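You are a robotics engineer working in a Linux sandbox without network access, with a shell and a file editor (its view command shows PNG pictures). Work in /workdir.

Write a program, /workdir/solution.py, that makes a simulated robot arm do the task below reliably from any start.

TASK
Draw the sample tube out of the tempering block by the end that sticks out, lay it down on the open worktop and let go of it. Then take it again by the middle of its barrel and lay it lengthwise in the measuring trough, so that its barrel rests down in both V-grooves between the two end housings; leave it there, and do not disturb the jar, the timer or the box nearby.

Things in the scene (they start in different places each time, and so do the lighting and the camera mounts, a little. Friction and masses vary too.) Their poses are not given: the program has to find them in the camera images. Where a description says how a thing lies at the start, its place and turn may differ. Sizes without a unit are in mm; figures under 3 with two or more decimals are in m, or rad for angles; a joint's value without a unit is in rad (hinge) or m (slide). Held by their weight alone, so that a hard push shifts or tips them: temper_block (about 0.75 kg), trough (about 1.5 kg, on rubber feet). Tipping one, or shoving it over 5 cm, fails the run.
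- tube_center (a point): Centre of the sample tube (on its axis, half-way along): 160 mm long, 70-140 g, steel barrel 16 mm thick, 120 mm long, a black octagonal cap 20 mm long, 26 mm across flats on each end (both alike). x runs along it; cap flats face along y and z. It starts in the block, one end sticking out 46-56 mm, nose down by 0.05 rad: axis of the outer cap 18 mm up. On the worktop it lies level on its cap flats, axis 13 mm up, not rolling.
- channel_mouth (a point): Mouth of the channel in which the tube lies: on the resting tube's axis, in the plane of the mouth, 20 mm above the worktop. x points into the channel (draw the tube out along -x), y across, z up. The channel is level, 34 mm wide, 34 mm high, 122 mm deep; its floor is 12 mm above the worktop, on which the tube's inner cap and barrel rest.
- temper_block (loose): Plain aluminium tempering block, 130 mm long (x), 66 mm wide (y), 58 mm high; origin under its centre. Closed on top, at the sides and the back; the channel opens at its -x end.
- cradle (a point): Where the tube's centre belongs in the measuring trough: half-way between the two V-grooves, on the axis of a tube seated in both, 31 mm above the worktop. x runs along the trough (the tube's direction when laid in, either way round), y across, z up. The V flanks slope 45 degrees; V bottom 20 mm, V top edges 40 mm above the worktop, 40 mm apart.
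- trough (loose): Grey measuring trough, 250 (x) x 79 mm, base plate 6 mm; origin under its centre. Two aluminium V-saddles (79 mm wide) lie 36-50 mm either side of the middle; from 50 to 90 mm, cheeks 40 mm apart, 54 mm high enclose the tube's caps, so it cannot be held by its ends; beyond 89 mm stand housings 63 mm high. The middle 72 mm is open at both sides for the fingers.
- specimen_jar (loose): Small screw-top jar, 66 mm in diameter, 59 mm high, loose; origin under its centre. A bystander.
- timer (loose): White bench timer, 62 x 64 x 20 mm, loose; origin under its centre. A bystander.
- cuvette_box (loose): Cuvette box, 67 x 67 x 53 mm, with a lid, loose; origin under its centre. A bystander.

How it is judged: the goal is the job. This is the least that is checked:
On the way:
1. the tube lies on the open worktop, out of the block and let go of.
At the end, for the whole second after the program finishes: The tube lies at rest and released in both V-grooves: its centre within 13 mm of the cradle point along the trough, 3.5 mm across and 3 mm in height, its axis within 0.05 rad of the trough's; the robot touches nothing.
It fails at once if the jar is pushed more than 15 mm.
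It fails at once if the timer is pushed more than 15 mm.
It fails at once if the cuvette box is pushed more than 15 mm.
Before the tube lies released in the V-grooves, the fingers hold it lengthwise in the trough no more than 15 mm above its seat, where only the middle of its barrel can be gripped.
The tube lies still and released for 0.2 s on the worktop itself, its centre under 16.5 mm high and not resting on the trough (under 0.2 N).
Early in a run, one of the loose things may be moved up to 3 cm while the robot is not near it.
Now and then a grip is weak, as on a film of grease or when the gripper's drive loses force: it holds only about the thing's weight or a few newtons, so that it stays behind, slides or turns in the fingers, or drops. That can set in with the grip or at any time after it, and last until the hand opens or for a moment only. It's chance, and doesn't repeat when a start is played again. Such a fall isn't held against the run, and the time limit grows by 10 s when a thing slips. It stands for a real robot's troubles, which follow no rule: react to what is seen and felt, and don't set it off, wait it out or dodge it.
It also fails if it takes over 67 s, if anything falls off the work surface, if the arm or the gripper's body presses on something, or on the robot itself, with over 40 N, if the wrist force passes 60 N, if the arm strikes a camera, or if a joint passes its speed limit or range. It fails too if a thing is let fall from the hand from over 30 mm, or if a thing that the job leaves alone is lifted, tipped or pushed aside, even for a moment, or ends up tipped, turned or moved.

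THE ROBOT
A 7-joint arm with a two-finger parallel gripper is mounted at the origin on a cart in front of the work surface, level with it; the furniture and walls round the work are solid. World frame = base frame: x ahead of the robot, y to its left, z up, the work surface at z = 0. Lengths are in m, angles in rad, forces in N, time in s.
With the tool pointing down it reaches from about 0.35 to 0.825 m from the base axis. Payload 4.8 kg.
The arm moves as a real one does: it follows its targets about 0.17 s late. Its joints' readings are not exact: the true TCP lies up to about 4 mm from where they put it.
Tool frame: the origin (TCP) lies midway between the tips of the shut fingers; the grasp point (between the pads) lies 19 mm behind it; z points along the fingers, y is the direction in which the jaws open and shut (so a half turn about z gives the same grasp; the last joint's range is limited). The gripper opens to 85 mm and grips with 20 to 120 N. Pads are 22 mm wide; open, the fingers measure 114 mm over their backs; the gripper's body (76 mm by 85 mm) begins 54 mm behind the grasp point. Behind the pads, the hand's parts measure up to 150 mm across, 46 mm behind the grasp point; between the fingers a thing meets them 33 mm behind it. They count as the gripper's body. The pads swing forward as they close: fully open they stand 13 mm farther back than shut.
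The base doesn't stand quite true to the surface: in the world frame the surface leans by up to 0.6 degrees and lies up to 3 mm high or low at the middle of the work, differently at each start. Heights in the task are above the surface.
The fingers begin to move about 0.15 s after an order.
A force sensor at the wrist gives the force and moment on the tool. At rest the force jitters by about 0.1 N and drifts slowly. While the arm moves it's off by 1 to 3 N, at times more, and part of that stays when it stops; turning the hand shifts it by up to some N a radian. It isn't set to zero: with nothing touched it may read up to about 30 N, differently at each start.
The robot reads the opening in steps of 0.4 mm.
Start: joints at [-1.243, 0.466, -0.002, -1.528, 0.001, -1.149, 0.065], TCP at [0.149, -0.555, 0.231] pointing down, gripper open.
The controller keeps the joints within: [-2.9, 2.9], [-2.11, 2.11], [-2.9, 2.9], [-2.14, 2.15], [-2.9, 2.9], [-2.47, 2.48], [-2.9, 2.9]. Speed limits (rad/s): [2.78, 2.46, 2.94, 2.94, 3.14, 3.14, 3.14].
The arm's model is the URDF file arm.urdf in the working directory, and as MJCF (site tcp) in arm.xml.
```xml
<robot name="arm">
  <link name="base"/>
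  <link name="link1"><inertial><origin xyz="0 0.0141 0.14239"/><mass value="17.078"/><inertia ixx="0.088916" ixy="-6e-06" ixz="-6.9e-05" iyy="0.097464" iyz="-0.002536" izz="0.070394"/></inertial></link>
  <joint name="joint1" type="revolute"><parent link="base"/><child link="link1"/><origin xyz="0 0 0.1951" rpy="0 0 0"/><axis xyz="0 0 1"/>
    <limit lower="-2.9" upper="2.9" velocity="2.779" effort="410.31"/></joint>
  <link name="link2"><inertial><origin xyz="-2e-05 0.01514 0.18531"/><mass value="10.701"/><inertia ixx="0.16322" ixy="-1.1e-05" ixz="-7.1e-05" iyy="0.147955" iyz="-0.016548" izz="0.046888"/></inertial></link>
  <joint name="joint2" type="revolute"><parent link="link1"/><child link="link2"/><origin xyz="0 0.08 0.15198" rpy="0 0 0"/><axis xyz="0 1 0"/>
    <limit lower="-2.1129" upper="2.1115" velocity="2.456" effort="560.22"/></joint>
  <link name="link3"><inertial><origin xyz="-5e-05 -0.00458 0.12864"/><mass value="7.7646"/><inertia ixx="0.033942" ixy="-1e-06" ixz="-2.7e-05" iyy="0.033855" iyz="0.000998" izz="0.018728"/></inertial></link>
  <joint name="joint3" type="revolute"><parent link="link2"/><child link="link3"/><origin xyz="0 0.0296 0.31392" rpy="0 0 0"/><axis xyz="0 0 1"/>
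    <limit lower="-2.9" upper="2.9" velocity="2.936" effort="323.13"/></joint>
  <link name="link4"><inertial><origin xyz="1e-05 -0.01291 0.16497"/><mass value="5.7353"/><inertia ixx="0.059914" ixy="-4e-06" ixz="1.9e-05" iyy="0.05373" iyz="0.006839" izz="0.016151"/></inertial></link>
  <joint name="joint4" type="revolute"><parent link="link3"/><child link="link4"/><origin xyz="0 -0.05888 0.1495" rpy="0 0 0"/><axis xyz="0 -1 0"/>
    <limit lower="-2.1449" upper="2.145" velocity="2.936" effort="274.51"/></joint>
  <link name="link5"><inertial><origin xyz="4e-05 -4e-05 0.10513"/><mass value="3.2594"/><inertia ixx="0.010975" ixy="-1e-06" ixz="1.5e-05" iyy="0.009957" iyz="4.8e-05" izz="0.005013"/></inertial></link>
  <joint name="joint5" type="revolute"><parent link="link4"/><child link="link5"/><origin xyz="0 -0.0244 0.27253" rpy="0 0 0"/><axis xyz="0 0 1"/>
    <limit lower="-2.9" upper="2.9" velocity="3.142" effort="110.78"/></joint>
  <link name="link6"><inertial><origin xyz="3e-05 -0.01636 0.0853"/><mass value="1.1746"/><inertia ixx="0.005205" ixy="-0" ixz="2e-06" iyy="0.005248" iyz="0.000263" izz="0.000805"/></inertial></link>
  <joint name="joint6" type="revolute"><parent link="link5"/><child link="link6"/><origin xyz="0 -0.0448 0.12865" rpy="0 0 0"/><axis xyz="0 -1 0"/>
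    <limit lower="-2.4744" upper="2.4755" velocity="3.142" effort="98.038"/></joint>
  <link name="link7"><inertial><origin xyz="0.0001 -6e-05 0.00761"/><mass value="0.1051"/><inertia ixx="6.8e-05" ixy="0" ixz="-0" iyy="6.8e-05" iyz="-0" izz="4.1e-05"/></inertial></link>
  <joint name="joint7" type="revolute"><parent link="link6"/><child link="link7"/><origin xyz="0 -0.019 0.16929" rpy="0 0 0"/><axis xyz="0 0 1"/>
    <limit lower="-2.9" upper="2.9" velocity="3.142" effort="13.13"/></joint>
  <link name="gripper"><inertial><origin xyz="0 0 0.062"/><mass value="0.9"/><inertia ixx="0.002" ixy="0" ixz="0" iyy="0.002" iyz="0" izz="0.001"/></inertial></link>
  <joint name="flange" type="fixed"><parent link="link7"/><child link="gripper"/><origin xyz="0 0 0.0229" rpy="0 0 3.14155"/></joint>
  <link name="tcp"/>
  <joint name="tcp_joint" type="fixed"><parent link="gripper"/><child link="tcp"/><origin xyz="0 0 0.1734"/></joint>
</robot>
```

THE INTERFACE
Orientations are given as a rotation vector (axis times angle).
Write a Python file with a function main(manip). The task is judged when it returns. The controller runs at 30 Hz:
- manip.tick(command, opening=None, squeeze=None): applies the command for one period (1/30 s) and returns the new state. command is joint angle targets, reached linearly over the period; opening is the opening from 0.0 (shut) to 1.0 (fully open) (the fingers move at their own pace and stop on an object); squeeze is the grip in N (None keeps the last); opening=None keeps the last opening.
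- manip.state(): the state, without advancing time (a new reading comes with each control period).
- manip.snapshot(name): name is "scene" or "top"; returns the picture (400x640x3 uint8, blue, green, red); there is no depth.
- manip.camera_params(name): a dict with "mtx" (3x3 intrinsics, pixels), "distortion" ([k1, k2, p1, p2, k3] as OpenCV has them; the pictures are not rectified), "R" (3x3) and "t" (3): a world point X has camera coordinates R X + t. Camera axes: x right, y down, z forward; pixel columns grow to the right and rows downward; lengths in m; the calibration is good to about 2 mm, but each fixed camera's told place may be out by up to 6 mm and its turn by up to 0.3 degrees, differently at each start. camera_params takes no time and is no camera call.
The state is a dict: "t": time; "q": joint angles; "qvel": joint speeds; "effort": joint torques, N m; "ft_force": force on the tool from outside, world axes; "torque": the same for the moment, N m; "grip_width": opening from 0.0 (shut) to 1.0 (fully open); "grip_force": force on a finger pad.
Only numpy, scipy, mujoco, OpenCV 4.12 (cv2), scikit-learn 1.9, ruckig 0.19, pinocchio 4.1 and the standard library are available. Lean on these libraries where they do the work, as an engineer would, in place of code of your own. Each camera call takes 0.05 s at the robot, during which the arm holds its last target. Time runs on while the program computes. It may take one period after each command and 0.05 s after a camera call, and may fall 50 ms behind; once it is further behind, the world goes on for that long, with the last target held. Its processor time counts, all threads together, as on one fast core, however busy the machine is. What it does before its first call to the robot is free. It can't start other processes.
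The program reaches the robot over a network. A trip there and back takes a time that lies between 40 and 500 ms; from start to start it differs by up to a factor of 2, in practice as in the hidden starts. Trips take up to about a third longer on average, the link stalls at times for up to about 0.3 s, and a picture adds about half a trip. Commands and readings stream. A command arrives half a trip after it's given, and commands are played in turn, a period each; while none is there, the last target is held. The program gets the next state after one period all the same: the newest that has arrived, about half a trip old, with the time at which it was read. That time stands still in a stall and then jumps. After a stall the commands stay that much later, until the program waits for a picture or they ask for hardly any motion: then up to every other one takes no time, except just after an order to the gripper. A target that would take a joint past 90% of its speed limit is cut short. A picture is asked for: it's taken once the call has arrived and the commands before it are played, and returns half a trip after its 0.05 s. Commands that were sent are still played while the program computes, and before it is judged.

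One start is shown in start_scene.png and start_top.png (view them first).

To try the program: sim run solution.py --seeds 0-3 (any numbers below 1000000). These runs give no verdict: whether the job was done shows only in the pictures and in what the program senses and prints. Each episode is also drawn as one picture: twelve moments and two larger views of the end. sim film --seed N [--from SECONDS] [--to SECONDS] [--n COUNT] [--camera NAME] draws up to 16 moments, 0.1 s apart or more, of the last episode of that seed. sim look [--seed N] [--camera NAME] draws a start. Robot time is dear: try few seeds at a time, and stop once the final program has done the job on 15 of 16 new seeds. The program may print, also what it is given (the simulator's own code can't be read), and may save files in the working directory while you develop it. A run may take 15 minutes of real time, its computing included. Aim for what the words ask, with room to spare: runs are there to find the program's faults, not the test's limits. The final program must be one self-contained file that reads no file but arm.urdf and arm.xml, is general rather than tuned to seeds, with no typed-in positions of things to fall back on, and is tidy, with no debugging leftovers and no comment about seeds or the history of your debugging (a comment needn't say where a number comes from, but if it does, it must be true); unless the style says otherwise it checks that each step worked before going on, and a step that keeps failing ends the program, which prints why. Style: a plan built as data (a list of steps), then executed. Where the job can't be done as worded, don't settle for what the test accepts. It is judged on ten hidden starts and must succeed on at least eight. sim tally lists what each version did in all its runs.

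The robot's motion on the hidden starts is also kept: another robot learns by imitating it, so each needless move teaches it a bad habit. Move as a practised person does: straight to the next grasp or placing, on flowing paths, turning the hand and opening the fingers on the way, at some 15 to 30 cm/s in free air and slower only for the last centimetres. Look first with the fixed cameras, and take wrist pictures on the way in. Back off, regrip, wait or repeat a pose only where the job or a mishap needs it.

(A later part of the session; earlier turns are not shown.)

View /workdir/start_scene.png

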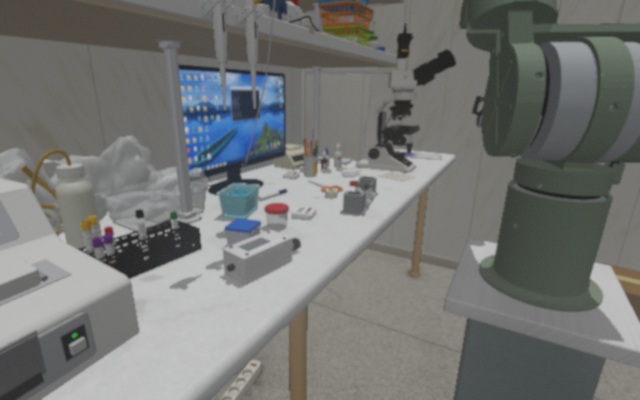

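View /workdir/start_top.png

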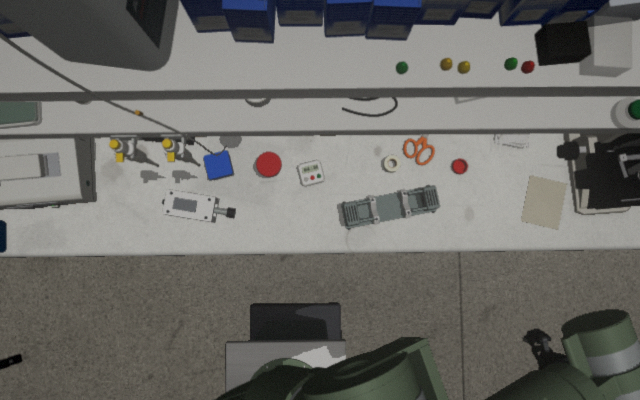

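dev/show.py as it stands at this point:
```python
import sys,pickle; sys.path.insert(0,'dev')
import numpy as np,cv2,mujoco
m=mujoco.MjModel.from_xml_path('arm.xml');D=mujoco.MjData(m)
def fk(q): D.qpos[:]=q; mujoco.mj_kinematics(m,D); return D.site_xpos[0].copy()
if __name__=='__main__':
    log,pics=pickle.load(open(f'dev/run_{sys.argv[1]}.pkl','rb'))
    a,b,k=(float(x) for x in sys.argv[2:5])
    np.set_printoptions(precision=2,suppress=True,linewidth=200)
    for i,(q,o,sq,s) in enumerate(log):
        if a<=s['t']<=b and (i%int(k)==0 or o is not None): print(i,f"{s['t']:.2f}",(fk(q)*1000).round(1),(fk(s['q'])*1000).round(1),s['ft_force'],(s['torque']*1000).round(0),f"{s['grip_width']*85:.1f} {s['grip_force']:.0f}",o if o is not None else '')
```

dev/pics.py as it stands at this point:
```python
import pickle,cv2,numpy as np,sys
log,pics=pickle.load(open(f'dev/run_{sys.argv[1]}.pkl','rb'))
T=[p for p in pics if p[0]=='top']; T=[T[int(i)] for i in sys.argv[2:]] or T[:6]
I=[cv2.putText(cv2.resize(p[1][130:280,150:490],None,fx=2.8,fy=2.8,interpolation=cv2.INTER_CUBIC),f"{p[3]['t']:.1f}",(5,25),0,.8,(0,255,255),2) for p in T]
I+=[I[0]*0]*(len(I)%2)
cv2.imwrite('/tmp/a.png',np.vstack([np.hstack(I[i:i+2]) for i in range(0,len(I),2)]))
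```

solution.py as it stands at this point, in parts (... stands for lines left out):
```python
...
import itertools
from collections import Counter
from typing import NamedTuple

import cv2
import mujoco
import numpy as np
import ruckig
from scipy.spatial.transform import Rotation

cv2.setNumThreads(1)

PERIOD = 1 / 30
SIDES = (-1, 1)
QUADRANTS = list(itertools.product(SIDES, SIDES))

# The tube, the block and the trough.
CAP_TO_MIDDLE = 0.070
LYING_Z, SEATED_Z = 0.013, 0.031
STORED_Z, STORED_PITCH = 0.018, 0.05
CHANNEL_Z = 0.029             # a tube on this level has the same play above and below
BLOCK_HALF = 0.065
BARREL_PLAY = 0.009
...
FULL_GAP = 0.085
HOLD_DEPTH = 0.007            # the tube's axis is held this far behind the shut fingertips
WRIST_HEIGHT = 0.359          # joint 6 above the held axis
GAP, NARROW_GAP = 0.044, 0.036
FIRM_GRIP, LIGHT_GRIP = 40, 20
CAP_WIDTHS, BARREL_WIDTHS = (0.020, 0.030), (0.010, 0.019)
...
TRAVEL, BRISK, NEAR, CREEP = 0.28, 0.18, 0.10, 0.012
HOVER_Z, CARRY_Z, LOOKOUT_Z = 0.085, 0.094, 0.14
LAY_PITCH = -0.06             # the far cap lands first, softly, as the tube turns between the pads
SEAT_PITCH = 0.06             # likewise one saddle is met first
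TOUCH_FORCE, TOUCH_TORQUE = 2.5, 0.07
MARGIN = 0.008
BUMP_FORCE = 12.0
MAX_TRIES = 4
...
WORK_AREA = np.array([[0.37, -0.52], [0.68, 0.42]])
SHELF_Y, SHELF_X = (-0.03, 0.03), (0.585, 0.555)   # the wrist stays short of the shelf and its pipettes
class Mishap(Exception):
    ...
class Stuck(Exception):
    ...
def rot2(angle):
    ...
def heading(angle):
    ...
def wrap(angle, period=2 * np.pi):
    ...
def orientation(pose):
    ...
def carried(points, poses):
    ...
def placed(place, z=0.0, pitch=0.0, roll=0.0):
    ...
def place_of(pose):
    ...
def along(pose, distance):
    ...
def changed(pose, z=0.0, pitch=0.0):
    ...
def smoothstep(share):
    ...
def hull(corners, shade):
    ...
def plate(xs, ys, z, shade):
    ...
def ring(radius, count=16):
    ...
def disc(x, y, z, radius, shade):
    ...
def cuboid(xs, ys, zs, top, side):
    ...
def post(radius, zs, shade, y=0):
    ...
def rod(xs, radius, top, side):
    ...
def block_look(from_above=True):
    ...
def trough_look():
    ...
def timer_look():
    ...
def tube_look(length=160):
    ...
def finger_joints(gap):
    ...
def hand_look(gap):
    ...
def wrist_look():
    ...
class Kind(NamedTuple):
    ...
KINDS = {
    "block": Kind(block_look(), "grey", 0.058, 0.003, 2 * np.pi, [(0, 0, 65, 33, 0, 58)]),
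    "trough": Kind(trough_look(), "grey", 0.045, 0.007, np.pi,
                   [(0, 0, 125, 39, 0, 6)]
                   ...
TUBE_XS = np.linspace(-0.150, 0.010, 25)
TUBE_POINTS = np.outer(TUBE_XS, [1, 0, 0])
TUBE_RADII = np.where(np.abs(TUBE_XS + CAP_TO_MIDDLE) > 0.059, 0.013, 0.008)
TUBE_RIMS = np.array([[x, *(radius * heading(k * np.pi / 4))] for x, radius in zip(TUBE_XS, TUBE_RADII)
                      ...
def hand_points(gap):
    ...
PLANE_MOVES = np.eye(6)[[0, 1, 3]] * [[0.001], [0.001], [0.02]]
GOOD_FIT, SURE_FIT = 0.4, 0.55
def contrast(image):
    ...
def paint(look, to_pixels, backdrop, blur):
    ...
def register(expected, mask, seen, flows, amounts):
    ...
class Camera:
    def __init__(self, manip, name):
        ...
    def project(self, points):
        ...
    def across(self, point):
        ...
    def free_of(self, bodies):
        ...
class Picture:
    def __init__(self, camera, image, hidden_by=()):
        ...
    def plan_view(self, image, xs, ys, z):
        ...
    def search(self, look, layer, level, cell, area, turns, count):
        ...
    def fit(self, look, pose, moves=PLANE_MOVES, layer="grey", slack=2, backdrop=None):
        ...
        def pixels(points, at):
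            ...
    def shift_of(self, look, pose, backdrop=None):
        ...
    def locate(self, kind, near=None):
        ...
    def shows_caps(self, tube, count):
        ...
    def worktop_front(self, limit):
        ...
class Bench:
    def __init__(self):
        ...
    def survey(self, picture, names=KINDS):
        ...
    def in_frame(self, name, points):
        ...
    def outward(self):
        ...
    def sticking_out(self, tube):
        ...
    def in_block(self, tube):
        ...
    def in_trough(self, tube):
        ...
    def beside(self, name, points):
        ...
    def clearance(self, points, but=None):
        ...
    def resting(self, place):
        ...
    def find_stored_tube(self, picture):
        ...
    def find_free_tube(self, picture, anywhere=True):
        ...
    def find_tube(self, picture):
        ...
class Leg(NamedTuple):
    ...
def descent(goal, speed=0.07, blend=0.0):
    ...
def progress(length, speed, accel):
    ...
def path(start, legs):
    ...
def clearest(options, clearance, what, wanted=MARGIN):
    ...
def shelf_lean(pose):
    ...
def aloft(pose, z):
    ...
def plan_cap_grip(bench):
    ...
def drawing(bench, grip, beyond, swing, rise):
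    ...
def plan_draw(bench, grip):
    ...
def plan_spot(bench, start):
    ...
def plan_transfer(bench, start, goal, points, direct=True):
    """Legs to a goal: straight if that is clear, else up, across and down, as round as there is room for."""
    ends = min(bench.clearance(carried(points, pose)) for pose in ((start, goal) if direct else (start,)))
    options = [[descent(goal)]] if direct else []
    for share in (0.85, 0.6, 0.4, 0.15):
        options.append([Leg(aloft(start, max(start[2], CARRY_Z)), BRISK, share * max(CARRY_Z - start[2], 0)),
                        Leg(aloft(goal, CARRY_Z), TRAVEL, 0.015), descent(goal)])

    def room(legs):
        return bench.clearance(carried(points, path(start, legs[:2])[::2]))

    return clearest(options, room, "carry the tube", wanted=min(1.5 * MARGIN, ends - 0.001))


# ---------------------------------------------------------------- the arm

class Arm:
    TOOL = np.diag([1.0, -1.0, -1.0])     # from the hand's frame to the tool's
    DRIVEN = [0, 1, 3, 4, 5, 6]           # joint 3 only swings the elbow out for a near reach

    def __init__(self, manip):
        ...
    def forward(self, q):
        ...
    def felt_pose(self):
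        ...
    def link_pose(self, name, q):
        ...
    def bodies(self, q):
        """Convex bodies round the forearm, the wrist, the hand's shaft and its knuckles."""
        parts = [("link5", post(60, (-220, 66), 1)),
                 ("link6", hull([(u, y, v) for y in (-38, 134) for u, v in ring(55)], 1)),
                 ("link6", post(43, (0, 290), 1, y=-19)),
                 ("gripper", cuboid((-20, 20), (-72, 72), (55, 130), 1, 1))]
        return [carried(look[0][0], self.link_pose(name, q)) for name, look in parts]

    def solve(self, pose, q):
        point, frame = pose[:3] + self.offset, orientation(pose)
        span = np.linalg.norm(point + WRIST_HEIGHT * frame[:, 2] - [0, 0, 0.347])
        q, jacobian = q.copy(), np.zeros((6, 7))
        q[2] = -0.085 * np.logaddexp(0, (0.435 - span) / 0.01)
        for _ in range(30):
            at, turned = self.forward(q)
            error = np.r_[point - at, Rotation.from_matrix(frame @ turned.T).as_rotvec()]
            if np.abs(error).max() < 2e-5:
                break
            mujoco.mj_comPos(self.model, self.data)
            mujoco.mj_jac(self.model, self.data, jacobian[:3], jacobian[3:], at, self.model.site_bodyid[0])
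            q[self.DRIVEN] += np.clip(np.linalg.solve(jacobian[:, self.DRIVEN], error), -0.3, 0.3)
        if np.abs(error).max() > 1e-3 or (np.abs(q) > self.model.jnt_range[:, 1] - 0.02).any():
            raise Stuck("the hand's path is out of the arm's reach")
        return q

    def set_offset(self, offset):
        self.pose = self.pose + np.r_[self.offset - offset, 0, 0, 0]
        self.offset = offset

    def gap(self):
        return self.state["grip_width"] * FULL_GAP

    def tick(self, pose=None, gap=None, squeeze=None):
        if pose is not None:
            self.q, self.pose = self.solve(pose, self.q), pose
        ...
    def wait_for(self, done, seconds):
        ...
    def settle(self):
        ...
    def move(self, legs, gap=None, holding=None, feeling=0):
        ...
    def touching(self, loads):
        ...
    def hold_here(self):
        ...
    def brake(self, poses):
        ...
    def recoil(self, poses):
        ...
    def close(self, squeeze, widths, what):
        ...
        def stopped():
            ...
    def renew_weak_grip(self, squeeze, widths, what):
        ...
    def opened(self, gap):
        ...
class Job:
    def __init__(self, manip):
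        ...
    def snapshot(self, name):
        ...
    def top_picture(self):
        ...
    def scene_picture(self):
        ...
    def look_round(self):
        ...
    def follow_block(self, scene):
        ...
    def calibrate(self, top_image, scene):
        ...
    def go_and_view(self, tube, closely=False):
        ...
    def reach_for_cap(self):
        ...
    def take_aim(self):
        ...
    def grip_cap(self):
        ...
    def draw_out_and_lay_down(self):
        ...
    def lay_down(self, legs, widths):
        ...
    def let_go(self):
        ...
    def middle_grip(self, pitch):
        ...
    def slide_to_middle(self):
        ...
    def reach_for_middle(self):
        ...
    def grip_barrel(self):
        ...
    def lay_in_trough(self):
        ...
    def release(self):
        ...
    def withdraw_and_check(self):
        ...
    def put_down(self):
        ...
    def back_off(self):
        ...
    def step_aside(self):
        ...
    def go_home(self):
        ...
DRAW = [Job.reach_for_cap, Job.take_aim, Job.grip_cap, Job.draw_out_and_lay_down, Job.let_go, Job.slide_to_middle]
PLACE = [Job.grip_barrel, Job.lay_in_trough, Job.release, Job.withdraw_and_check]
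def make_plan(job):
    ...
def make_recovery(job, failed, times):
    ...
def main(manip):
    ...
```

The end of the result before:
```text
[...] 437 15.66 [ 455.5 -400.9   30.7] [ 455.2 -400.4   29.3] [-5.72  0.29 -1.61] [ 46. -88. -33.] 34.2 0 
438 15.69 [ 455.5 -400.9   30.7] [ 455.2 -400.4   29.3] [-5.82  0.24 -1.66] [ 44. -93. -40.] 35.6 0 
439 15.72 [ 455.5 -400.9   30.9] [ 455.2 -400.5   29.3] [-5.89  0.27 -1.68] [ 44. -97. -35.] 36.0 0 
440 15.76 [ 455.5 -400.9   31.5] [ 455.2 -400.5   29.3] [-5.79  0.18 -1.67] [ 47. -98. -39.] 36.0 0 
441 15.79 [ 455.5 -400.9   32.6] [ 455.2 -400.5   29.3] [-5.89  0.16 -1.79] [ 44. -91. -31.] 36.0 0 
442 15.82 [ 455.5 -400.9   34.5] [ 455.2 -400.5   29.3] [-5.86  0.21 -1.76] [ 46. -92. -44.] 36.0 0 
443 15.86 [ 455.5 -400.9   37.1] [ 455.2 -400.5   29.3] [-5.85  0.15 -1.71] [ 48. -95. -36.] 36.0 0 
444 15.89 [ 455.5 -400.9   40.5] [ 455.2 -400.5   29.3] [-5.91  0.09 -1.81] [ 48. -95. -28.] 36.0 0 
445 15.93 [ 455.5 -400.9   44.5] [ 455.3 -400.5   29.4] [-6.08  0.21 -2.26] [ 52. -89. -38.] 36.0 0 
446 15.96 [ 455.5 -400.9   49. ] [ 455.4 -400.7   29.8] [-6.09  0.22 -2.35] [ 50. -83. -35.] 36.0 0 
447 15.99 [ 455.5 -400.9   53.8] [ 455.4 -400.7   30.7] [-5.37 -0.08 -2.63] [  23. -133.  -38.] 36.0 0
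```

```bash
cd /workdir && python dev/show.py 10 8.3 12.6 2; python dev/pics.py 10
```

View /tmp/a.png

```text
224 8.32 [493.5 -21.3  31.5] [491.8  -9.8  31.2] [-5.73 -0.17 -3.04] [  56. -105.   -7.] 24.5 41 
226 8.39 [493.8 -24.9  31.5] [492.3 -13.7  31.2] [-5.37  0.29 -2.47] [  57. -102.   -2.] 24.5 41 
228 8.46 [493.8 -26.8  31.4] [492.6 -17.6  31.2] [-5.94  0.14 -2.71] [  47. -100.   -4.] 24.5 41 
230 8.53 [493.1 -27.2  30.9] [493.  -21.4  31.2] [-5.63  0.22 -2.62] [  44. -101.  -11.] 24.5 41 
232 8.59 [491.6 -27.1  30.1] [493.3 -24.5  31.2] [-5.3   0.07 -2.64] [ 27. -96.  -7.] 24.5 41 
234 8.66 [489.3 -27.   28.8] [493.4 -26.5  31.2] [-5.47  0.07 -2.66] [  32. -116.   -2.] 24.5 41 
236 8.72 [486.3 -26.9  27. ] [493.2 -27.2  31. ] [-5.09  0.05 -2.52] [  34. -116.   -6.] 24.5 41 
238 8.79 [482.6 -26.8  24.9] [492.1 -27.5  30.3] [-4.79  0.34 -2.55] [  50. -119.   -4.] 24.5 41 
240 8.86 [478.6 -26.7  22.5] [490.2 -27.7  29.1] [-5.18  0.67 -3.32] [  52. -113.   -8.] 24.5 41 
242 8.93 [474.7 -26.5  20.2] [487.4 -27.7  27.4] [-5.73  0.33 -2.79] [  37. -124.   -3.] 24.5 41 
244 8.99 [471.1 -26.4  18.1] [483.3 -27.1  25.1] [-6.61  0.46 -4.2 ] [  44. -109.  -12.] 24.5 41 
246 9.06 [468.2 -26.3  16.5] [479.  -26.7  22.7] [-6.04 -0.44 -3.18] [ 46. -91.  -8.] 24.5 41 
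248 9.12 [466.1 -26.2  15.2] [474.9 -26.4  20.4] [-5.29 -0.34 -3.03] [ 31. -81. -10.] 24.5 41 
250 9.19 [464.8 -26.2  14.4] [471.3 -26.1  18.4] [-6.22 -0.08 -2.97] [ 41. -93. -11.] 24.5 41 
252 9.26 [464.1 -26.2  13.8] [468.3 -26.2  16.7] [-5.42  0.66 -3.65] [ 30. -84. -11.] 24.5 41 
254 9.32 [464.  -26.2  13.1] [466.4 -26.4  15.7] [-5.67  0.07 -3.22] [ 25. -79.  -9.] 24.5 41 
256 9.39 [464.  -26.2  12.3] [464.9 -26.5  14.8] [-5.72 -0.01 -2.88] [ 24. -82. -12.] 24.5 41 
258 9.46 [464.  -26.2  11.5] [464.7 -26.3  14.4] [-5.9   0.32 -3.1 ] [ 19. -88. -11.] 24.5 41 
260 9.53 [464.  -26.2  10.7] [465.  -26.1  14.2] [-5.84  0.34 -2.81] [ 19. -93. -14.] 24.5 41 
262 9.59 [464.  -26.2   9.9] [465.6 -25.9  14.1] [-6.03  0.61 -2.72] [ 30. -97.  -1.] 24.5 41 
264 9.66 [464.  -26.2   9.1] [466.1 -25.7  14. ] [-5.62  0.43 -2.72] [  23. -102.  -16.] 24.5 41 
266 9.72 [464.  -26.2   8.3] [466.2 -25.6  13.6] [-5.65  0.57 -2.65] [  25. -101.  -12.] 24.5 41 
268 9.79 [464.  -26.2   7.5] [465.8 -25.5  12.4] [-5.66  0.38 -2.68] [  12. -105.   -8.] 24.5 41 
270 9.86 [464.  -26.2   6.7] [465.2 -25.4  10.8] [-5.85  0.28 -1.87] [  98. -148.  -41.] 24.5 42 
272 9.93 [464.  -26.2  10. ] [464.5 -25.3   9.1] [-5.56  0.16 -0.25] [ 194. -205.  -74.] 24.5 42 
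273 9.96 [464.  -26.2  10. ] [464.2 -25.3   8.3] [-5.28 -0.54 -0.47] [ 240. -223.  -78.] 24.5 42 0.5176470588235293
274 10.11 [464.  -26.2  10. ] [463.4 -25.3   6.9] [-4.63  0.37  0.66] [ 476. -316. -136.] 24.5 42 
276 10.18 [464.  -26.2  10. ] [463.4 -25.4   6.9] [-5.56  0.47 -1.63] [ 66. -98.  -8.] 31.9 0 
278 10.24 [464.  -26.2  10. ] [463.3 -25.7   6.9] [-5.8   0.24 -1.66] [ 67. -96. -14.] 41.6 0 
280 10.31 [464.  -25.9   9.9] [463.2 -25.8   7.2] [-5.47  0.05 -1.73] [  70. -100.  -11.] 43.8 0 
282 10.38 [464.  -24.2   9.7] [463.  -26.    7.7] [-5.64  0.29 -1.79] [ 66. -92. -16.] 44.2 0 
284 10.44 [464.2 -19.8   9.2] [463.2 -26.    8.4] [-5.57  0.04 -2.08] [ 62. -96.  -5.] 44.2 0 
286 10.51 [464.3 -12.3   8.3] [463.4 -26.    9. ] [-5.59  0.12 -1.79] [ 65. -94. -12.] 44.2 0 
288 10.57 [464.6  -2.1   7.1] [463.4 -25.5   9.3] [-5.4  -0.25 -2.29] [  31. -104.  -16.] 44.2 0 
290 10.64 [464.9   9.4   5.7] [463.3 -22.    9.3] [-6.48 -1.26 -1.92] [  17. -102.   -8.] 44.2 0 
292 10.71 [465.2  20.9   4.3] [463.2 -14.9   9.4] [-5.55 -1.81 -2.83] [  23. -110.  -13.] 44.2 0 
294 10.78 [465.5  30.9   3.1] [462.7  -5.    9. ] [-4.71  0.47 -2.15] [  52. -122.   -8.] 44.2 0 
296 10.84 [465.6  38.1   2.3] [461.9   6.1   8. ] [-6.26  0.37 -1.73] [ 77. -83. -16.] 44.2 0 
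298 10.91 [465.7  42.2   1.8] [462.   16.9   6.7] [-4.5   2.29 -2.56] [100. -94.  -9.] 44.2 0 
300 10.97 [465.8  43.7   1.6] [462.8  26.4   5.4] [-5.93  1.   -1.17] [106. -97. -12.] 44.2 0 
302 11.04 [465.8  43.8   1.6] [464.1  33.7   4.1] [-5.85  1.09 -1.3 ] [ 120. -100.   -7.] 44.2 0 
304 11.11 [465.8  43.8   1.6] [465.   38.3   2.9] [-5.56  0.6  -2.05] [ 107. -112.   -9.] 44.2 0 
306 11.18 [465.8  43.8   1.6] [465.1  40.6   1.9] [-5.46  0.76 -1.54] [  99. -114.   -8.] 44.2 0 
308 11.24 [465.8  43.8   1.6] [465.   41.1   1.5] [-5.61  0.17 -1.77] [  82. -100.  -10.] 44.2 0 
310 11.31 [465.8  43.8   1.6] [465.   41.6   1.4] [-6.01  0.23 -2.08] [  65. -106.  -21.] 44.2 0 
312 11.38 [465.8  43.8   1.6] [465.   42.2   1.3] [-5.48  0.36 -1.73] [  72. -104.  -11.] 44.2 0 
313 11.41 [465.8  43.8   1.6] [465.1  42.4   1.3] [-5.35  0.15 -1.8 ] [  73. -102.  -10.] 44.2 0 0.0
314 11.44 [465.8  43.8   1.6] [465.2  42.6   1.3] [-5.39  0.46 -1.9 ] [  73. -100.  -11.] 44.2 0 
316 11.51 [465.8  43.8   1.6] [465.4  42.8   1.3] [-5.22  0.44 -1.95] [  73. -102.  -10.] 44.2 0 
318 11.57 [465.8  43.8   1.6] [465.5  43.    1.4] [-5.61  0.25 -1.83] [  72. -104.   -9.] 43.4 0 
320 11.64 [465.8  43.8   1.6] [465.5  43.    1.4] [-5.54  0.2  -2.07] [ 75. -98. -12.] 34.5 0 
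322 11.71 [465.8  43.8   1.6] [465.6  43.1   1.4] [-5.52  0.19 -2.03] [  73. -103.  -15.] 24.5 0 
324 11.78 [465.8  43.8   1.6] [465.6  43.2   1.4] [-5.97  1.8   9.53] [ 68. 115.   4.] 14.9 22 
326 11.84 [465.8  43.8   1.6] [465.6  43.2   1.4] [-7.27  1.2   4.89] [107. 237. -10.] 14.9 22 
328 12.03 [465.8  43.8   1.8] [465.6  43.2   1.4] [-7.23  1.17  4.4 ] [104. 214. -12.] 14.9 22 
330 12.09 [465.8  43.8   3.5] [465.6  43.2   1.4] [-7.3   1.24  4.47] [ 98. 213. -10.] 14.9 22 
332 12.16 [465.8  43.8   8. ] [465.6  43.2   1.4] [-7.24  1.18  4.39] [ 97. 210.  -7.] 14.9 22 
334 12.22 [465.8  43.8  15.5] [465.1  42.9   1.4] [-4.28  0.92  0.65] [ 120. -357.   30.] 14.9 22 
336 12.29 [465.8  43.   25.8] [463.   42.5   2. ] [-5.96  0.03 -3.67] [ 85. -82. -21.] 14.9 22 
338 12.36 [465.7  40.1  37.6] [461.5  42.    5. ] [-6.69 -0.15 -4.11] [ 97. -92. -16.] 14.9 22 
340 12.43 [465.6  34.1  49.6] [461.2  41.8  11.6] [-5.82 -0.01 -3.97] [100. -99.  -8.] 14.9 22 
342 12.49 [465.3  25.   61.1] [462.   42.   21.9] [-6.65 -0.47 -3.78] [ 118. -102.   -6.] 14.9 22 
344 12.56 [465.1  12.8  70.8] [463.5  41.1  34.5] [-5.15  1.73 -4.13] [ 162. -110.   -9.] 14.9 22
```

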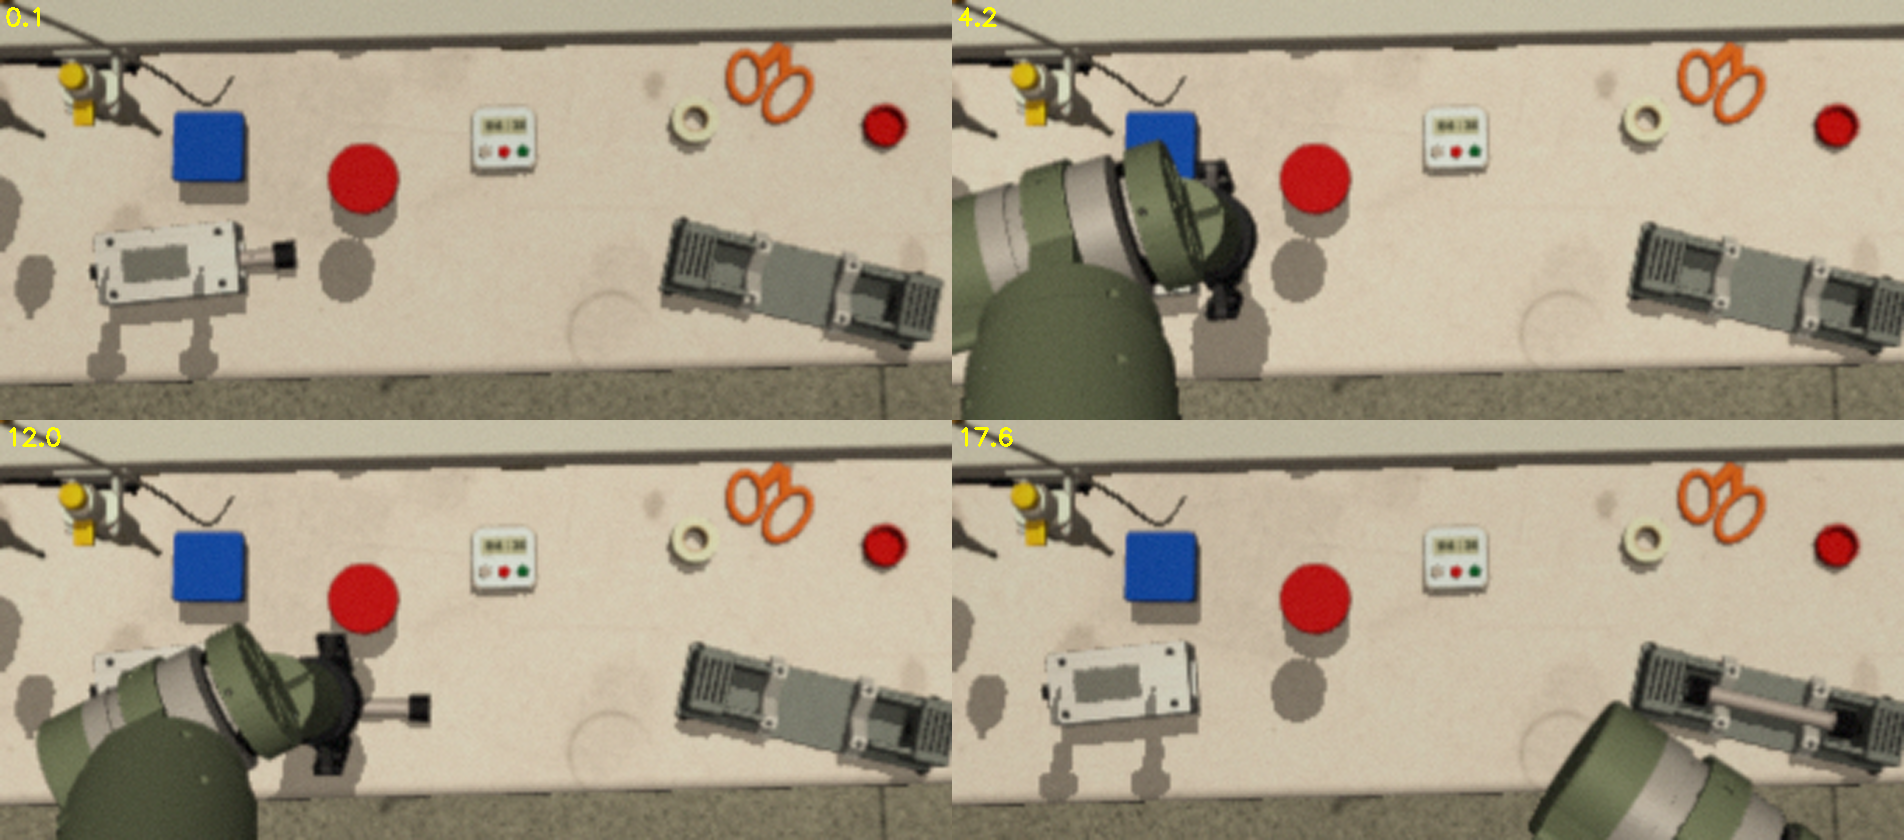

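```bash
cd /workdir && export OMP_NUM_THREADS=1 OPENBLAS_NUM_THREADS=1; cat > dev/t15.py <<'E'
import sys,pickle; sys.path.insert(0,'.')
from solution import *
np.set_printoptions(precision=3,suppress=True,linewidth=200)
m=mujoco.MjModel.from_xml_path('arm.xml');D=mujoco.MjData(m)
for q3 in np.arange(0,-1.3,-.1):
  out=[]
  for q5 in (0,-.3,.3):
    q=np.array([0,.2,q3,-2.11,q5,-.8,0]); D.qpos[:]=q; mujoco.mj_kinematics(m,D)
    w=D.site_xpos[0]-(0.359-.007)*D.site_xmat[0].reshape(3,3)[:,2]
    out.append(np.linalg.norm(w-[0,0,.347]))
  print(round(q3,1),np.array(out),'formula span',0.435+q3/8.5)
log,pics=pickle.load(open('dev/run_8.pkl','rb'))
for l in log[-30::3]: print(l[0])
E
python dev/t15.py; python dev/t10.py 33 15 19 7
cat > dev/t16.py <<'E'
import sys,pickle,time; sys.path.insert(0,'.')
from solution import *
np.set_printoptions(precision=1,suppress=True,linewidth=200)
class M:
    def __init__(s,p,st): s.p=p; s.s=st
    def camera_params(s,n): return s.p
    def state(s): return s.s
rng=np.random.default_rng(0)
for k in map(int,sys.argv[1:]):
    log,pics=pickle.load(open(f'dev/run_{k}.pkl','rb')); T=[p for p in pics if p[0]=='top'][0]; S=[p for p in pics if p[0]=='scene']; b=Bench()
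    b.survey(Picture(Camera(M(T[2],0),'top'),T[1]))
    P=[Picture(Camera(M(p[2],0),'scene'),p[1]) for p in S]
    s0,ref=P[0].fit(block_look(False),placed(b.places['block']),PLANE_MOVES[:2],slack=9)
    for p in P[1:3]:
        R=[]
        for i in range(8):
            d=np.r_[heading(rng.uniform(0,7))*.03*(i>0),0,0,0,0]
            s,n=p.fit(block_look(False),ref+d,PLANE_MOVES[:2],slack=18); R.append(f"{s:.2f}/{np.linalg.norm(n-ref)*1e3:.1f}")
        s,_=p.fit(block_look(False),ref+[-.07,-.06,0,0,0,0],PLANE_MOVES[:2],slack=9)
        print(k,round(s0,2),*R,'wrong',round(s,2))
E
python dev/t16.py 1 2 3 4 5 6 7 8 9 10
```

```text
0.0 [0.426 0.444 0.409] formula span 0.435
-0.1 [0.417 0.435 0.4  ] formula span 0.42323529411764704
-0.2 [0.409 0.427 0.392] formula span 0.41147058823529414
-0.3 [0.401 0.419 0.383] formula span 0.3997058823529412
-0.4 [0.393 0.411 0.375] formula span 0.38794117647058823
-0.5 [0.386 0.404 0.368] formula span 0.3761764705882353
-0.6 [0.38  0.398 0.362] formula span 0.3644117647058823
-0.7 [0.375 0.393 0.356] formula span 0.3526470588235294
-0.8 [0.37  0.388 0.352] formula span 0.34088235294117647
-0.9 [0.366 0.385 0.348] formula span 0.3291176470588235
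-1.0 [0.364 0.382 0.345] formula span 0.3173529411764706
-1.1 [0.363 0.381 0.344] formula span 0.3055882352941176
-1.2 [0.362 0.38  0.344] formula span 0.2938235294117647
[ 0.226  0.631 -0.217 -2.074  0.276 -0.283  1.472]
[ 0.214  0.628 -0.219 -2.079  0.248 -0.281  1.483]
[ 0.202  0.625 -0.22  -2.083  0.219 -0.278  1.496]
[ 0.189  0.622 -0.221 -2.088  0.188 -0.275  1.51 ]
[ 0.176  0.619 -0.221 -2.093  0.155 -0.272  1.526]
[ 0.161  0.615 -0.22  -2.099  0.12  -0.268  1.543]
[ 0.146  0.612 -0.219 -2.105  0.083 -0.264  1.563]
[ 0.131  0.608 -0.217 -2.11   0.044 -0.26   1.584]
[ 0.121  0.606 -0.214 -2.114  0.017 -0.257  1.601]
[ 0.108  0.602 -0.2   -2.118 -0.018 -0.261  1.631]
7 STUCK there is no room to carry the tube ['grip:50(1)', 'grip:50(1)', 'draw:5(63)', 'lay:7(95)']
15 T=15.0 cpu=0.65 q3=-0.47 q4=-2.116 v=1.48 shelf=28 pip=73 roll=0.00,0.08 grip:50(1) draw:50(1) lay:18(1) carry:17(1) carry:17(1) [ 0.425 -0.    -1.745] [ 0.342 -0.187]
19 T=14.6 cpu=0.51 q3=-0.45 q4=-2.117 v=1.45 shelf=46 pip=72 roll=0.00,0.00 grip:50(1) draw:50(1) lay:18(1) carry:17(1) carry:17(1) [ 0.428 -0.016 -1.732] [ 0.382 -0.077]
33 STUCK the hand's path is out of the arm's reach ['grip:9(5)', 'grip:9(5)', 'draw:14(1)', 'lay:14(1)', 'carry:17(1)']
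1 0.8 0.65/0.2 0.65/0.2 0.65/0.1 0.65/0.1 0.65/0.3 0.65/0.1 0.65/0.2 0.65/0.2 wrong 0.12
2 0.82 0.62/0.5 0.62/0.4 0.62/0.5 0.62/0.5 0.62/0.5 0.62/0.5 0.62/0.6 0.62/0.5 wrong 0.25
2 0.82 0.79/0.1 0.78/0.1 0.78/0.1 0.79/0.1 0.79/0.1 0.79/0.1 0.78/0.1 0.78/0.1 wrong 0.11
3 0.82 0.63/0.5 0.62/0.6 0.62/0.5 0.62/0.5 0.62/0.6 0.62/0.5 0.62/0.5 0.62/0.6 wrong 0.25
4 0.8 0.65/0.2 0.65/0.2 0.65/0.2 0.65/0.2 0.65/0.2 0.65/0.3 0.65/0.1 0.65/0.2 wrong 0.13
4 0.8 0.82/0.2 0.82/0.2 0.82/0.2 0.82/0.3 0.82/0.3 0.82/0.2 0.82/0.2 0.82/0.3 wrong 0.22
5 0.74 0.65/0.3 0.65/0.2 0.65/0.2 0.65/0.3 0.65/0.2 0.65/0.3 0.65/0.3 0.65/0.3 wrong 0.15
5 0.74 0.74/0.3 0.73/0.2 0.74/0.2 0.74/0.3 0.73/0.3 0.74/0.2 0.74/0.2 0.74/0.3 wrong 0.11
6 0.53 0.51/0.1 0.51/0.1 0.51/0.1 0.52/0.1 0.51/0.1 0.51/0.1 0.51/0.1 0.51/0.1 wrong 0.14
6 0.53 0.57/0.2 0.57/0.3 0.58/0.3 0.58/0.2 0.58/0.2 0.57/0.3 0.58/0.3 0.58/0.3 wrong 0.14
7 0.69 0.54/0.7 0.54/0.7 0.54/0.7 0.54/0.7 0.54/0.7 0.53/0.7 0.53/0.7 0.54/0.7 wrong 0.19
7 0.69 0.59/0.4 0.59/0.4 0.59/0.4 0.59/0.4 0.59/0.4 0.59/0.4 0.60/0.4 0.59/0.3 wrong 0.16
8 0.71 0.52/0.3 0.52/0.4 0.52/0.4 0.52/0.5 0.52/0.4 0.52/0.5 0.52/0.5 0.52/0.4 wrong 0.19
9 0.8 0.37/1.0 0.38/0.9 0.38/0.9 0.27/70.8 0.27/70.5 0.37/1.1 0.37/1.1 0.27/70.8 wrong 0.14
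9 0.8 0.44/0.3 0.44/0.4 0.44/0.3 0.44/0.2 0.44/0.4 0.44/0.4 0.44/0.2 0.44/0.4 wrong 0.11
10 0.74 0.74/0.1 0.74/0.0 0.73/0.1 0.74/0.1 0.74/0.1 0.74/0.0 0.74/0.0 0.74/0.0 wrong 0.13
10 0.74 0.71/0.2 0.71/0.3 0.71/0.3 0.71/0.3 0.70/0.2 0.71/0.3 0.71/0.2 0.70/0.2 wrong 0.17
```

```bash
cd /workdir && export OMP_NUM_THREADS=1 OPENBLAS_NUM_THREADS=1; cp solution.py dev/sol_v6.py; cat > /tmp/e.py <<'E'
exec(open('dev/ed.py').read())
R("""    DRIVEN = [0, 1, 3, 4, 5, 6]           # joint 3 only swings the elbow out for a near reach
""","")
SEC("    def solve(self, pose, q):","    def set_offset",'''    def solve(self, pose, q):
        """The joint angles for a pose. Joint 3 stays at zero, except that it swings the elbow out as
        joint 4 nears its limit in a short reach."""
        point, frame = pose[:3] + self.offset, orientation(pose)
        jacobian = np.zeros((7, 7))
        for _ in range(40):
            at, turned = self.forward(q)
            folded = (-2.06 - q[3]) / 0.015
            error = np.r_[point - at, Rotation.from_matrix(frame @ turned.T).as_rotvec(),
                          -0.15 * np.logaddexp(0, folded) - q[2]]
            if np.abs(error).max() < 2e-5:
                break
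            mujoco.mj_comPos(self.model, self.data)
            mujoco.mj_jac(self.model, self.data, jacobian[:3], jacobian[3:6], at, self.model.site_bodyid[0])
            jacobian[6, 2:4] = 1, -0.15 / 0.015 * expit(folded)
            step = np.linalg.solve(jacobian, error)
            q = q + step / max(1, np.abs(step).max() / 0.3)
        if np.abs(error).max() > 1e-3 or (np.abs(q) > self.model.jnt_range[:, 1] - 0.015).any():
            raise Stuck("the hand's path is out of the arm's reach")
        return q

''')
R("from scipy.spatial.transform import Rotation\n","from scipy.spatial.transform import Rotation\nfrom scipy.special import expit\n")
W()
E
python /tmp/e.py; grep -n "joint name" arm.xml | cut -c1-140;  python dev/t10.py
```

```text
5:      <joint name="joint1" axis="0 0 1" range="-2.9 2.9" armature="19.9"/>
8:        <joint name="joint2" axis="0 1 0" range="-2.1129 2.1115" armature="61"/>
11:          <joint name="joint3" axis="0 0 1" range="-2.9 2.9" armature="11.5"/>
14:            <joint name="joint4" axis="0 -1 0" range="-2.1449 2.145" armature="11.1"/>
17:              <joint name="joint5" axis="0 0 1" range="-2.9 2.9" armature="1.57"/>
20:                <joint name="joint6" axis="0 -1 0" range="-2.4744 2.4755" armature="0.68"/>
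23:                  <joint name="joint7" axis="0 0 1" range="-2.9 2.9" armature="0.0923"/>
0 T=14.3 cpu=0.80 q3=-0.23 q4=-2.080 v=1.10 shelf=32 pip=58 roll=0.00,0.02 grip:44(1) draw:49(1) lay:18(1) carry:17(1) carry:17(1) [ 0.446 -0.069 -1.755] [ 0.322 -0.22 ]
1 T=15.1 cpu=0.85 q3=-0.23 q4=-2.079 v=1.10 shelf=33 pip=18 roll=0.00,0.05 grip:41(1) draw:23(1) lay:8(1) carry:17(1) carry:17(1) [ 0.52   0.004 -1.405] [ 0.322 -0.22 ]
2 T=14.4 cpu=0.75 q3=-0.22 q4=-2.078 v=1.06 shelf=32 pip=46 roll=0.00,0.04 grip:42(1) draw:48(1) lay:18(1) carry:17(1) carry:17(1) [ 0.462 -0.059 -1.723] [ 0.342 -0.187]
3 T=14.3 cpu=0.42 q3=-0.23 q4=-2.079 v=1.09 shelf=24 pip=55 roll=0.00,0.14 grip:38(1) draw:44(1) lay:18(1) carry:17(1) carry:17(1) [ 0.476 -0.06  -1.531] [ 0.377 -0.206]
4 T=13.9 cpu=0.46 q3=-0.27 q4=-2.084 v=1.14 shelf=33 pip=77 roll=0.00,0.05 grip:50(1) draw:13(1) lay:8(2) carry:7(1) carry:7(1) [ 0.426 -0.09  -1.733] [ 0.342 -0.187]
5 T=14.2 cpu=0.49 q3=-0.34 q4=-2.092 v=1.24 shelf=26 pip=76 roll=0.00,0.12 grip:50(1) draw:50(1) lay:18(1) carry:17(1) carry:17(1) [ 0.428 -0.068 -1.653] [ 0.377 -0.206]
6 T=14.3 cpu=0.47 q3=-0.33 q4=-2.091 v=1.23 shelf=36 pip=81 roll=0.00,0.03 grip:35(1) draw:41(1) lay:18(1) carry:17(1) carry:17(1) [ 0.433 -0.085 -1.612] [ 0.342 -0.187]
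7 STUCK there is no room to carry the tube ['grip:50(1)', 'grip:50(1)', 'draw:5(63)', 'lay:7(95)']
8 T=14.3 cpu=0.45 q3=-0.22 q4=-2.078 v=1.07 shelf=34 pip=41 roll=0.00,0.03 grip:36(1) draw:21(1) lay:9(1) carry:17(1) carry:17(1) [ 0.5   -0.045 -1.454] [ 0.342 -0.187]
9 T=16.4 cpu=0.78 q3=-0.22 q4=-2.078 v=1.02 shelf=38 pip=19 roll=0.00,0.00 grip:9(2) draw:8(58) lay:13(6) carry:12(1) carry:13(1) [ 0.463 -0.026 -1.791] [ 0.322 -0.22 ]
10 T=14.0 cpu=0.43 q3=-0.28 q4=-2.086 v=1.17 shelf=32 pip=68 roll=0.00,0.07 grip:50(1) draw:24(1) lay:14(1) carry:17(1) carry:17(1) [ 0.434 -0.073 -1.704] [ 0.359 -0.152]
11 T=14.1 cpu=0.47 q3=-0.22 q4=-2.078 v=0.97 shelf=36 pip=60 roll=0.00,0.03 grip:25(1) draw:32(1) lay:18(1) carry:17(1) carry:17(1) [ 0.449 -0.108 -1.753] [ 0.322 -0.22 ]
12 T=14.1 cpu=0.46 q3=-0.33 q4=-2.091 v=1.23 shelf=31 pip=74 roll=0.00,0.07 grip:49(1) draw:24(1) lay:8(1) carry:9(1) carry:17(1) [ 0.434 -0.096 -1.701] [ 0.342 -0.187]
13 T=14.7 cpu=0.51 q3=-0.30 q4=-2.087 v=1.20 shelf=30 pip=47 roll=0.00,0.07 grip:50(1) draw:50(1) lay:18(1) carry:17(1) carry:17(1) [ 0.462 -0.012 -1.66 ] [ 0.322 -0.22 ]
14 T=16.0 cpu=0.57 q3=-0.17 q4=-2.072 v=1.00 shelf=25 pip=24 roll=0.07,0.15 grip:30(1) draw:11(13) lay:7(18) carry:14(1) carry:14(1) [ 0.505 -0.016 -1.52 ] [ 0.377 -0.206]
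15 T=15.0 cpu=0.47 q3=-0.49 q4=-2.108 v=1.42 shelf=28 pip=72 roll=0.00,0.08 grip:50(1) draw:50(1) lay:18(1) carry:17(1) carry:17(1) [ 0.425 -0.    -1.745] [ 0.342 -0.187]
16 T=14.2 cpu=0.43 q3=-0.22 q4=-2.078 v=1.03 shelf=37 pip=43 roll=0.00,0.02 grip:27(1) draw:32(1) lay:18(1) carry:17(1) carry:17(1) [ 0.476 -0.061 -1.631] [ 0.373 -0.115]
17 T=14.4 cpu=0.61 q3=-0.27 q4=-2.084 v=1.15 shelf=28 pip=69 roll=0.00,0.09 grip:28(1) draw:34(1) lay:18(1) carry:17(1) carry:17(1) [ 0.45  -0.068 -1.627] [ 0.3   -0.308]
18 T=14.8 cpu=0.47 q3=-0.31 q4=-2.089 v=1.21 shelf=18 pip=57 roll=0.00,0.16 grip:50(1) draw:50(1) lay:18(1) carry:17(1) carry:17(1) [ 0.443 -0.038 -1.722] [ 0.377 -0.206]
19 T=14.6 cpu=0.52 q3=-0.47 q4=-2.106 v=1.40 shelf=46 pip=72 roll=0.00,0.00 grip:50(1) draw:50(1) lay:18(1) carry:17(1) carry:17(1) [ 0.428 -0.016 -1.732] [ 0.382 -0.077]
20 T=14.1 cpu=0.44 q3=-0.22 q4=-2.078 v=0.79 shelf=36 pip=26 roll=0.00,0.01 grip:18(1) draw:27(1) lay:18(1) carry:17(1) carry:17(1) [ 0.498 -0.131 -1.562] [ 0.322 -0.22 ]
21 T=14.1 cpu=0.51 q3=-0.27 q4=-2.085 v=1.15 shelf=31 pip=76 roll=0.00,0.07 grip:50(1) draw:50(1) lay:18(1) carry:17(1) carry:17(1) [ 0.428 -0.093 -1.727] [ 0.342 -0.187]
22 T=14.2 cpu=0.60 q3=-0.29 q4=-2.086 v=1.18 shelf=51 pip=66 roll=0.00,0.00 grip:50(1) draw:50(1) lay:18(1) carry:17(1) carry:17(1) [ 0.468 -0.055 -1.502] [ 0.342 -0.187]
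23 T=14.5 cpu=0.48 q3=-0.28 q4=-2.085 v=1.17 shelf=22 pip=47 roll=0.00,0.16 grip:43(1) draw:49(1) lay:18(1) carry:17(1) carry:17(1) [ 0.454 -0.032 -1.718] [ 0.377 -0.206]
24 T=14.2 cpu=0.45 q3=-0.22 q4=-2.078 v=1.08 shelf=30 pip=67 roll=0.00,0.08 grip:50(1) draw:50(1) lay:18(1) carry:17(1) carry:17(1) [ 0.459 -0.096 -1.583] [ 0.322 -0.22 ]
25 T=13.8 cpu=0.44 q3=-0.04 q4=-2.043 v=1.13 shelf=41 pip=47 roll=0.00,0.00 grip:50(1) draw:13(1) lay:13(1) carry:10(1) carry:13(2) [ 0.469 -0.174 -1.616] [ 0.267 -0.337]
26 T=14.4 cpu=0.41 q3=-0.11 q4=-2.062 v=0.90 shelf=34 pip=39 roll=0.00,0.03 grip:37(1) draw:44(1) lay:18(1) carry:17(1) carry:17(1) [ 0.499 -0.106 -1.48 ] [ 0.267 -0.337]
27 T=14.5 cpu=0.42 q3=-0.37 q4=-2.096 v=1.29 shelf=28 pip=73 roll=0.00,0.10 grip:50(1) draw:50(1) lay:18(1) carry:17(1) carry:17(1) [ 0.439 -0.036 -1.634] [ 0.396 -0.167]
28 T=14.9 cpu=0.48 q3=-0.35 q4=-2.093 v=1.27 shelf=32 pip=51 roll=0.00,0.06 grip:50(1) draw:50(1) lay:18(1) carry:17(1) carry:17(1) [ 0.446  0.017 -1.754] [ 0.3   -0.308]
29 T=14.3 cpu=0.46 q3=-0.39 q4=-2.098 v=1.31 shelf=54 pip=77 roll=0.00,0.00 grip:50(1) draw:50(1) lay:18(1) carry:17(1) carry:17(1) [ 0.426 -0.038 -1.653] [ 0.272 -0.28 ]
30 T=14.1 cpu=0.42 q3=-0.30 q4=-2.087 v=1.18 shelf=30 pip=73 roll=0.00,0.08 grip:50(1) draw:19(1) lay:16(1) carry:16(1) carry:17(2) [ 0.45  -0.094 -1.523] [ 0.342 -0.187]
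31 T=14.3 cpu=0.42 q3=-0.22 q4=-2.078 v=1.09 shelf=29 pip=29 roll=0.03,0.07 grip:18(1) draw:24(1) lay:15(1) carry:17(1) carry:17(1) [ 0.511 -0.087 -1.579] [ 0.342 -0.187]
32 T=14.0 cpu=0.40 q3=-0.23 q4=-2.079 v=1.08 shelf=28 pip=72 roll=0.00,0.09 grip:50(1) draw:50(1) lay:18(1) carry:17(1) carry:17(1) [ 0.439 -0.122 -1.638] [ 0.342 -0.187]
33 T=14.4 cpu=0.42 q3=-0.38 q4=-2.097 v=1.24 shelf=31 pip=54 roll=0.18,0.04 grip:9(5) draw:14(1) lay:14(1) carry:17(1) carry:17(1) [ 0.467 -0.084 -1.669] [ 0.342 -0.187]
34 T=14.0 cpu=0.45 q3=-0.26 q4=-2.084 v=1.14 shelf=61 pip=74 roll=0.00,0.00 grip:50(1) draw:12(1) lay:9(1) carry:9(1) carry:12(2) [ 0.457 -0.096 -1.504] [ 0.382 -0.077]
35 T=15.0 cpu=0.46 q3=-0.22 q4=-2.078 v=0.78 shelf=33 pip=12 roll=0.00,0.03 grip:22(1) draw:9(4) lay:15(11) carry:10(1) carry:14(1) [ 0.498 -0.13  -1.512] [ 0.322 -0.22 ]
36 T=14.4 cpu=0.42 q3=-0.14 q4=-2.066 v=0.95 shelf=22 pip=46 roll=0.00,0.16 grip:30(1) draw:38(1) lay:18(1) carry:17(1) carry:17(1) [ 0.481 -0.097 -1.6  ] [ 0.355 -0.243]
37 T=14.7 cpu=0.46 q3=-0.12 q4=-2.064 v=0.92 shelf=28 pip=35 roll=0.18,0.10 grip:9(5) draw:10(1) lay:14(10) carry:11(1) carry:17(1) [ 0.516 -0.122 -1.495] [ 0.298 -0.376]
38 T=14.0 cpu=0.40 q3=-0.24 q4=-2.081 v=1.11 shelf=28 pip=72 roll=0.00,0.10 grip:50(1) draw:50(1) lay:18(1) carry:17(1) carry:17(1) [ 0.458 -0.103 -1.513] [ 0.377 -0.206]
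39 T=14.0 cpu=0.48 q3=-0.32 q4=-2.090 v=1.21 shelf=37 pip=72 roll=0.00,0.02 grip:50(1) draw:18(1) lay:14(1) carry:15(1) carry:17(2) [ 0.428 -0.089 -1.643] [ 0.359 -0.152]
40 T=14.3 cpu=0.50 q3=-0.22 q4=-2.078 v=1.08 shelf=32 pip=52 roll=0.00,0.04 grip:41(1) draw:47(1) lay:18(1) carry:17(1) carry:17(1) [ 0.454 -0.066 -1.738] [ 0.342 -0.187]
41 T=14.1 cpu=0.49 q3=-0.22 q4=-2.078 v=1.06 shelf=35 pip=56 roll=0.00,0.04 grip:41(1) draw:15(1) lay:13(1) carry:12(1) carry:14(2) [ 0.486 -0.086 -1.437] [ 0.373 -0.115]
42 T=14.1 cpu=0.45 q3=-0.11 q4=-2.062 v=0.93 shelf=43 pip=38 roll=0.00,0.00 grip:42(1) draw:48(1) lay:18(1) carry:17(1) carry:17(1) [ 0.499 -0.099 -1.485] [ 0.298 -0.376]
43 T=14.0 cpu=0.44 q3=-0.22 q4=-2.078 v=0.87 shelf=35 pip=34 roll=0.00,0.04 grip:38(1) draw:45(1) lay:18(1) carry:17(1) carry:17(1) [ 0.502 -0.163 -1.436] [ 0.322 -0.22 ]
44 T=14.1 cpu=0.44 q3=-0.22 q4=-2.078 v=0.86 shelf=27 pip=29 roll=0.00,0.10 grip:50(1) draw:50(1) lay:18(1) carry:17(1) carry:17(1) [ 0.517 -0.105 -1.377] [ 0.342 -0.187]
45 T=16.0 cpu=0.58 q3=-0.27 q4=-2.085 v=1.17 shelf=29 pip=36 roll=0.00,0.07 grip:32(1) draw:12(10) lay:9(23) carry:17(1) carry:17(1) [ 0.468 -0.013 -1.442] [ 0.3   -0.308]
46 T=14.5 cpu=0.52 q3=-0.22 q4=-2.078 v=0.94 shelf=47 pip=34 roll=0.00,0.00 grip:17(1) draw:23(1) lay:16(1) carry:17(1) carry:17(1) [ 0.501 -0.077 -1.517] [ 0.272 -0.28 ]
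47 T=14.6 cpu=0.58 q3=-0.20 q4=-2.076 v=1.19 shelf=18 pip=41 roll=0.00,0.15 grip:38(1) draw:43(1) lay:18(1) carry:17(1) carry:17(1) [ 0.465 -0.05  -1.726] [ 0.334 -0.344]
48 T=16.2 cpu=0.59 q3=-0.19 q4=-2.074 v=1.04 shelf=31 pip=25 roll=0.00,0.05 grip:20(1) draw:13(13) lay:11(23) carry:14(1) carry:14(1) [ 0.472 -0.018 -1.591] [ 0.355 -0.243]
49 T=14.9 cpu=0.47 q3=-0.31 q4=-2.089 v=1.21 shelf=29 pip=50 roll=0.00,0.08 grip:40(1) draw:39(1) lay:18(1) carry:17(1) carry:17(1) [ 0.473 -0.018 -1.516] [ 0.3   -0.308]
50 T=14.7 cpu=0.51 q3=-0.22 q4=-2.078 v=0.95 shelf=32 pip=30 roll=0.18,0.05 grip:9(5) draw:14(1) lay:10(4) carry:17(1) carry:17(1) [ 0.528 -0.1   -1.381] [ 0.322 -0.22 ]
51 T=14.4 cpu=0.44 q3=-0.15 q4=-2.069 v=1.09 shelf=21 pip=56 roll=0.00,0.15 grip:50(1) draw:50(1) lay:18(1) carry:17(1) carry:17(1) [ 0.46  -0.105 -1.675] [ 0.377 -0.206]
52 T=14.0 cpu=0.49 q3=-0.23 q4=-2.079 v=1.09 shelf=66 pip=69 roll=0.00,0.00 grip:39(1) draw:13(1) lay:8(1) carry:9(1) carry:16(2) [ 0.437 -0.09  -1.763] [ 0.382 -0.077]
53 T=14.1 cpu=0.42 q3=-0.08 q4=-2.055 v=0.83 shelf=23 pip=24 roll=0.02,0.16 grip:17(1) draw:25(1) lay:18(1) carry:17(1) carry:17(1) [ 0.528 -0.088 -1.419] [ 0.377 -0.206]
54 T=14.1 cpu=0.44 q3=-0.32 q4=-2.090 v=1.21 shelf=37 pip=69 roll=0.00,0.02 grip:50(1) draw:14(1) lay:9(1) carry:10(1) carry:16(2) [ 0.451 -0.058 -1.541] [ 0.382 -0.077]
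55 T=14.7 cpu=0.45 q3=-0.36 q4=-2.095 v=1.28 shelf=39 pip=67 roll=0.00,0.00 grip:50(1) draw:50(1) lay:18(1) carry:17(1) carry:17(1) [ 0.44  -0.019 -1.677] [ 0.342 -0.187]
56 T=15.4 cpu=0.51 q3=-0.22 q4=-2.078 v=0.88 shelf=39 pip=28 roll=0.05,0.00 grip:9(2) draw:8(5) lay:10(8) carry:9(1) carry:9(1) [ 0.498 -0.066 -1.576] [ 0.342 -0.187]
57 T=14.3 cpu=0.42 q3=-0.22 q4=-2.078 v=0.99 shelf=32 pip=24 roll=0.03,0.06 grip:10(2) draw:14(1) lay:16(1) carry:17(1) carry:17(1) [ 0.507 -0.033 -1.621] [ 0.342 -0.187]
```

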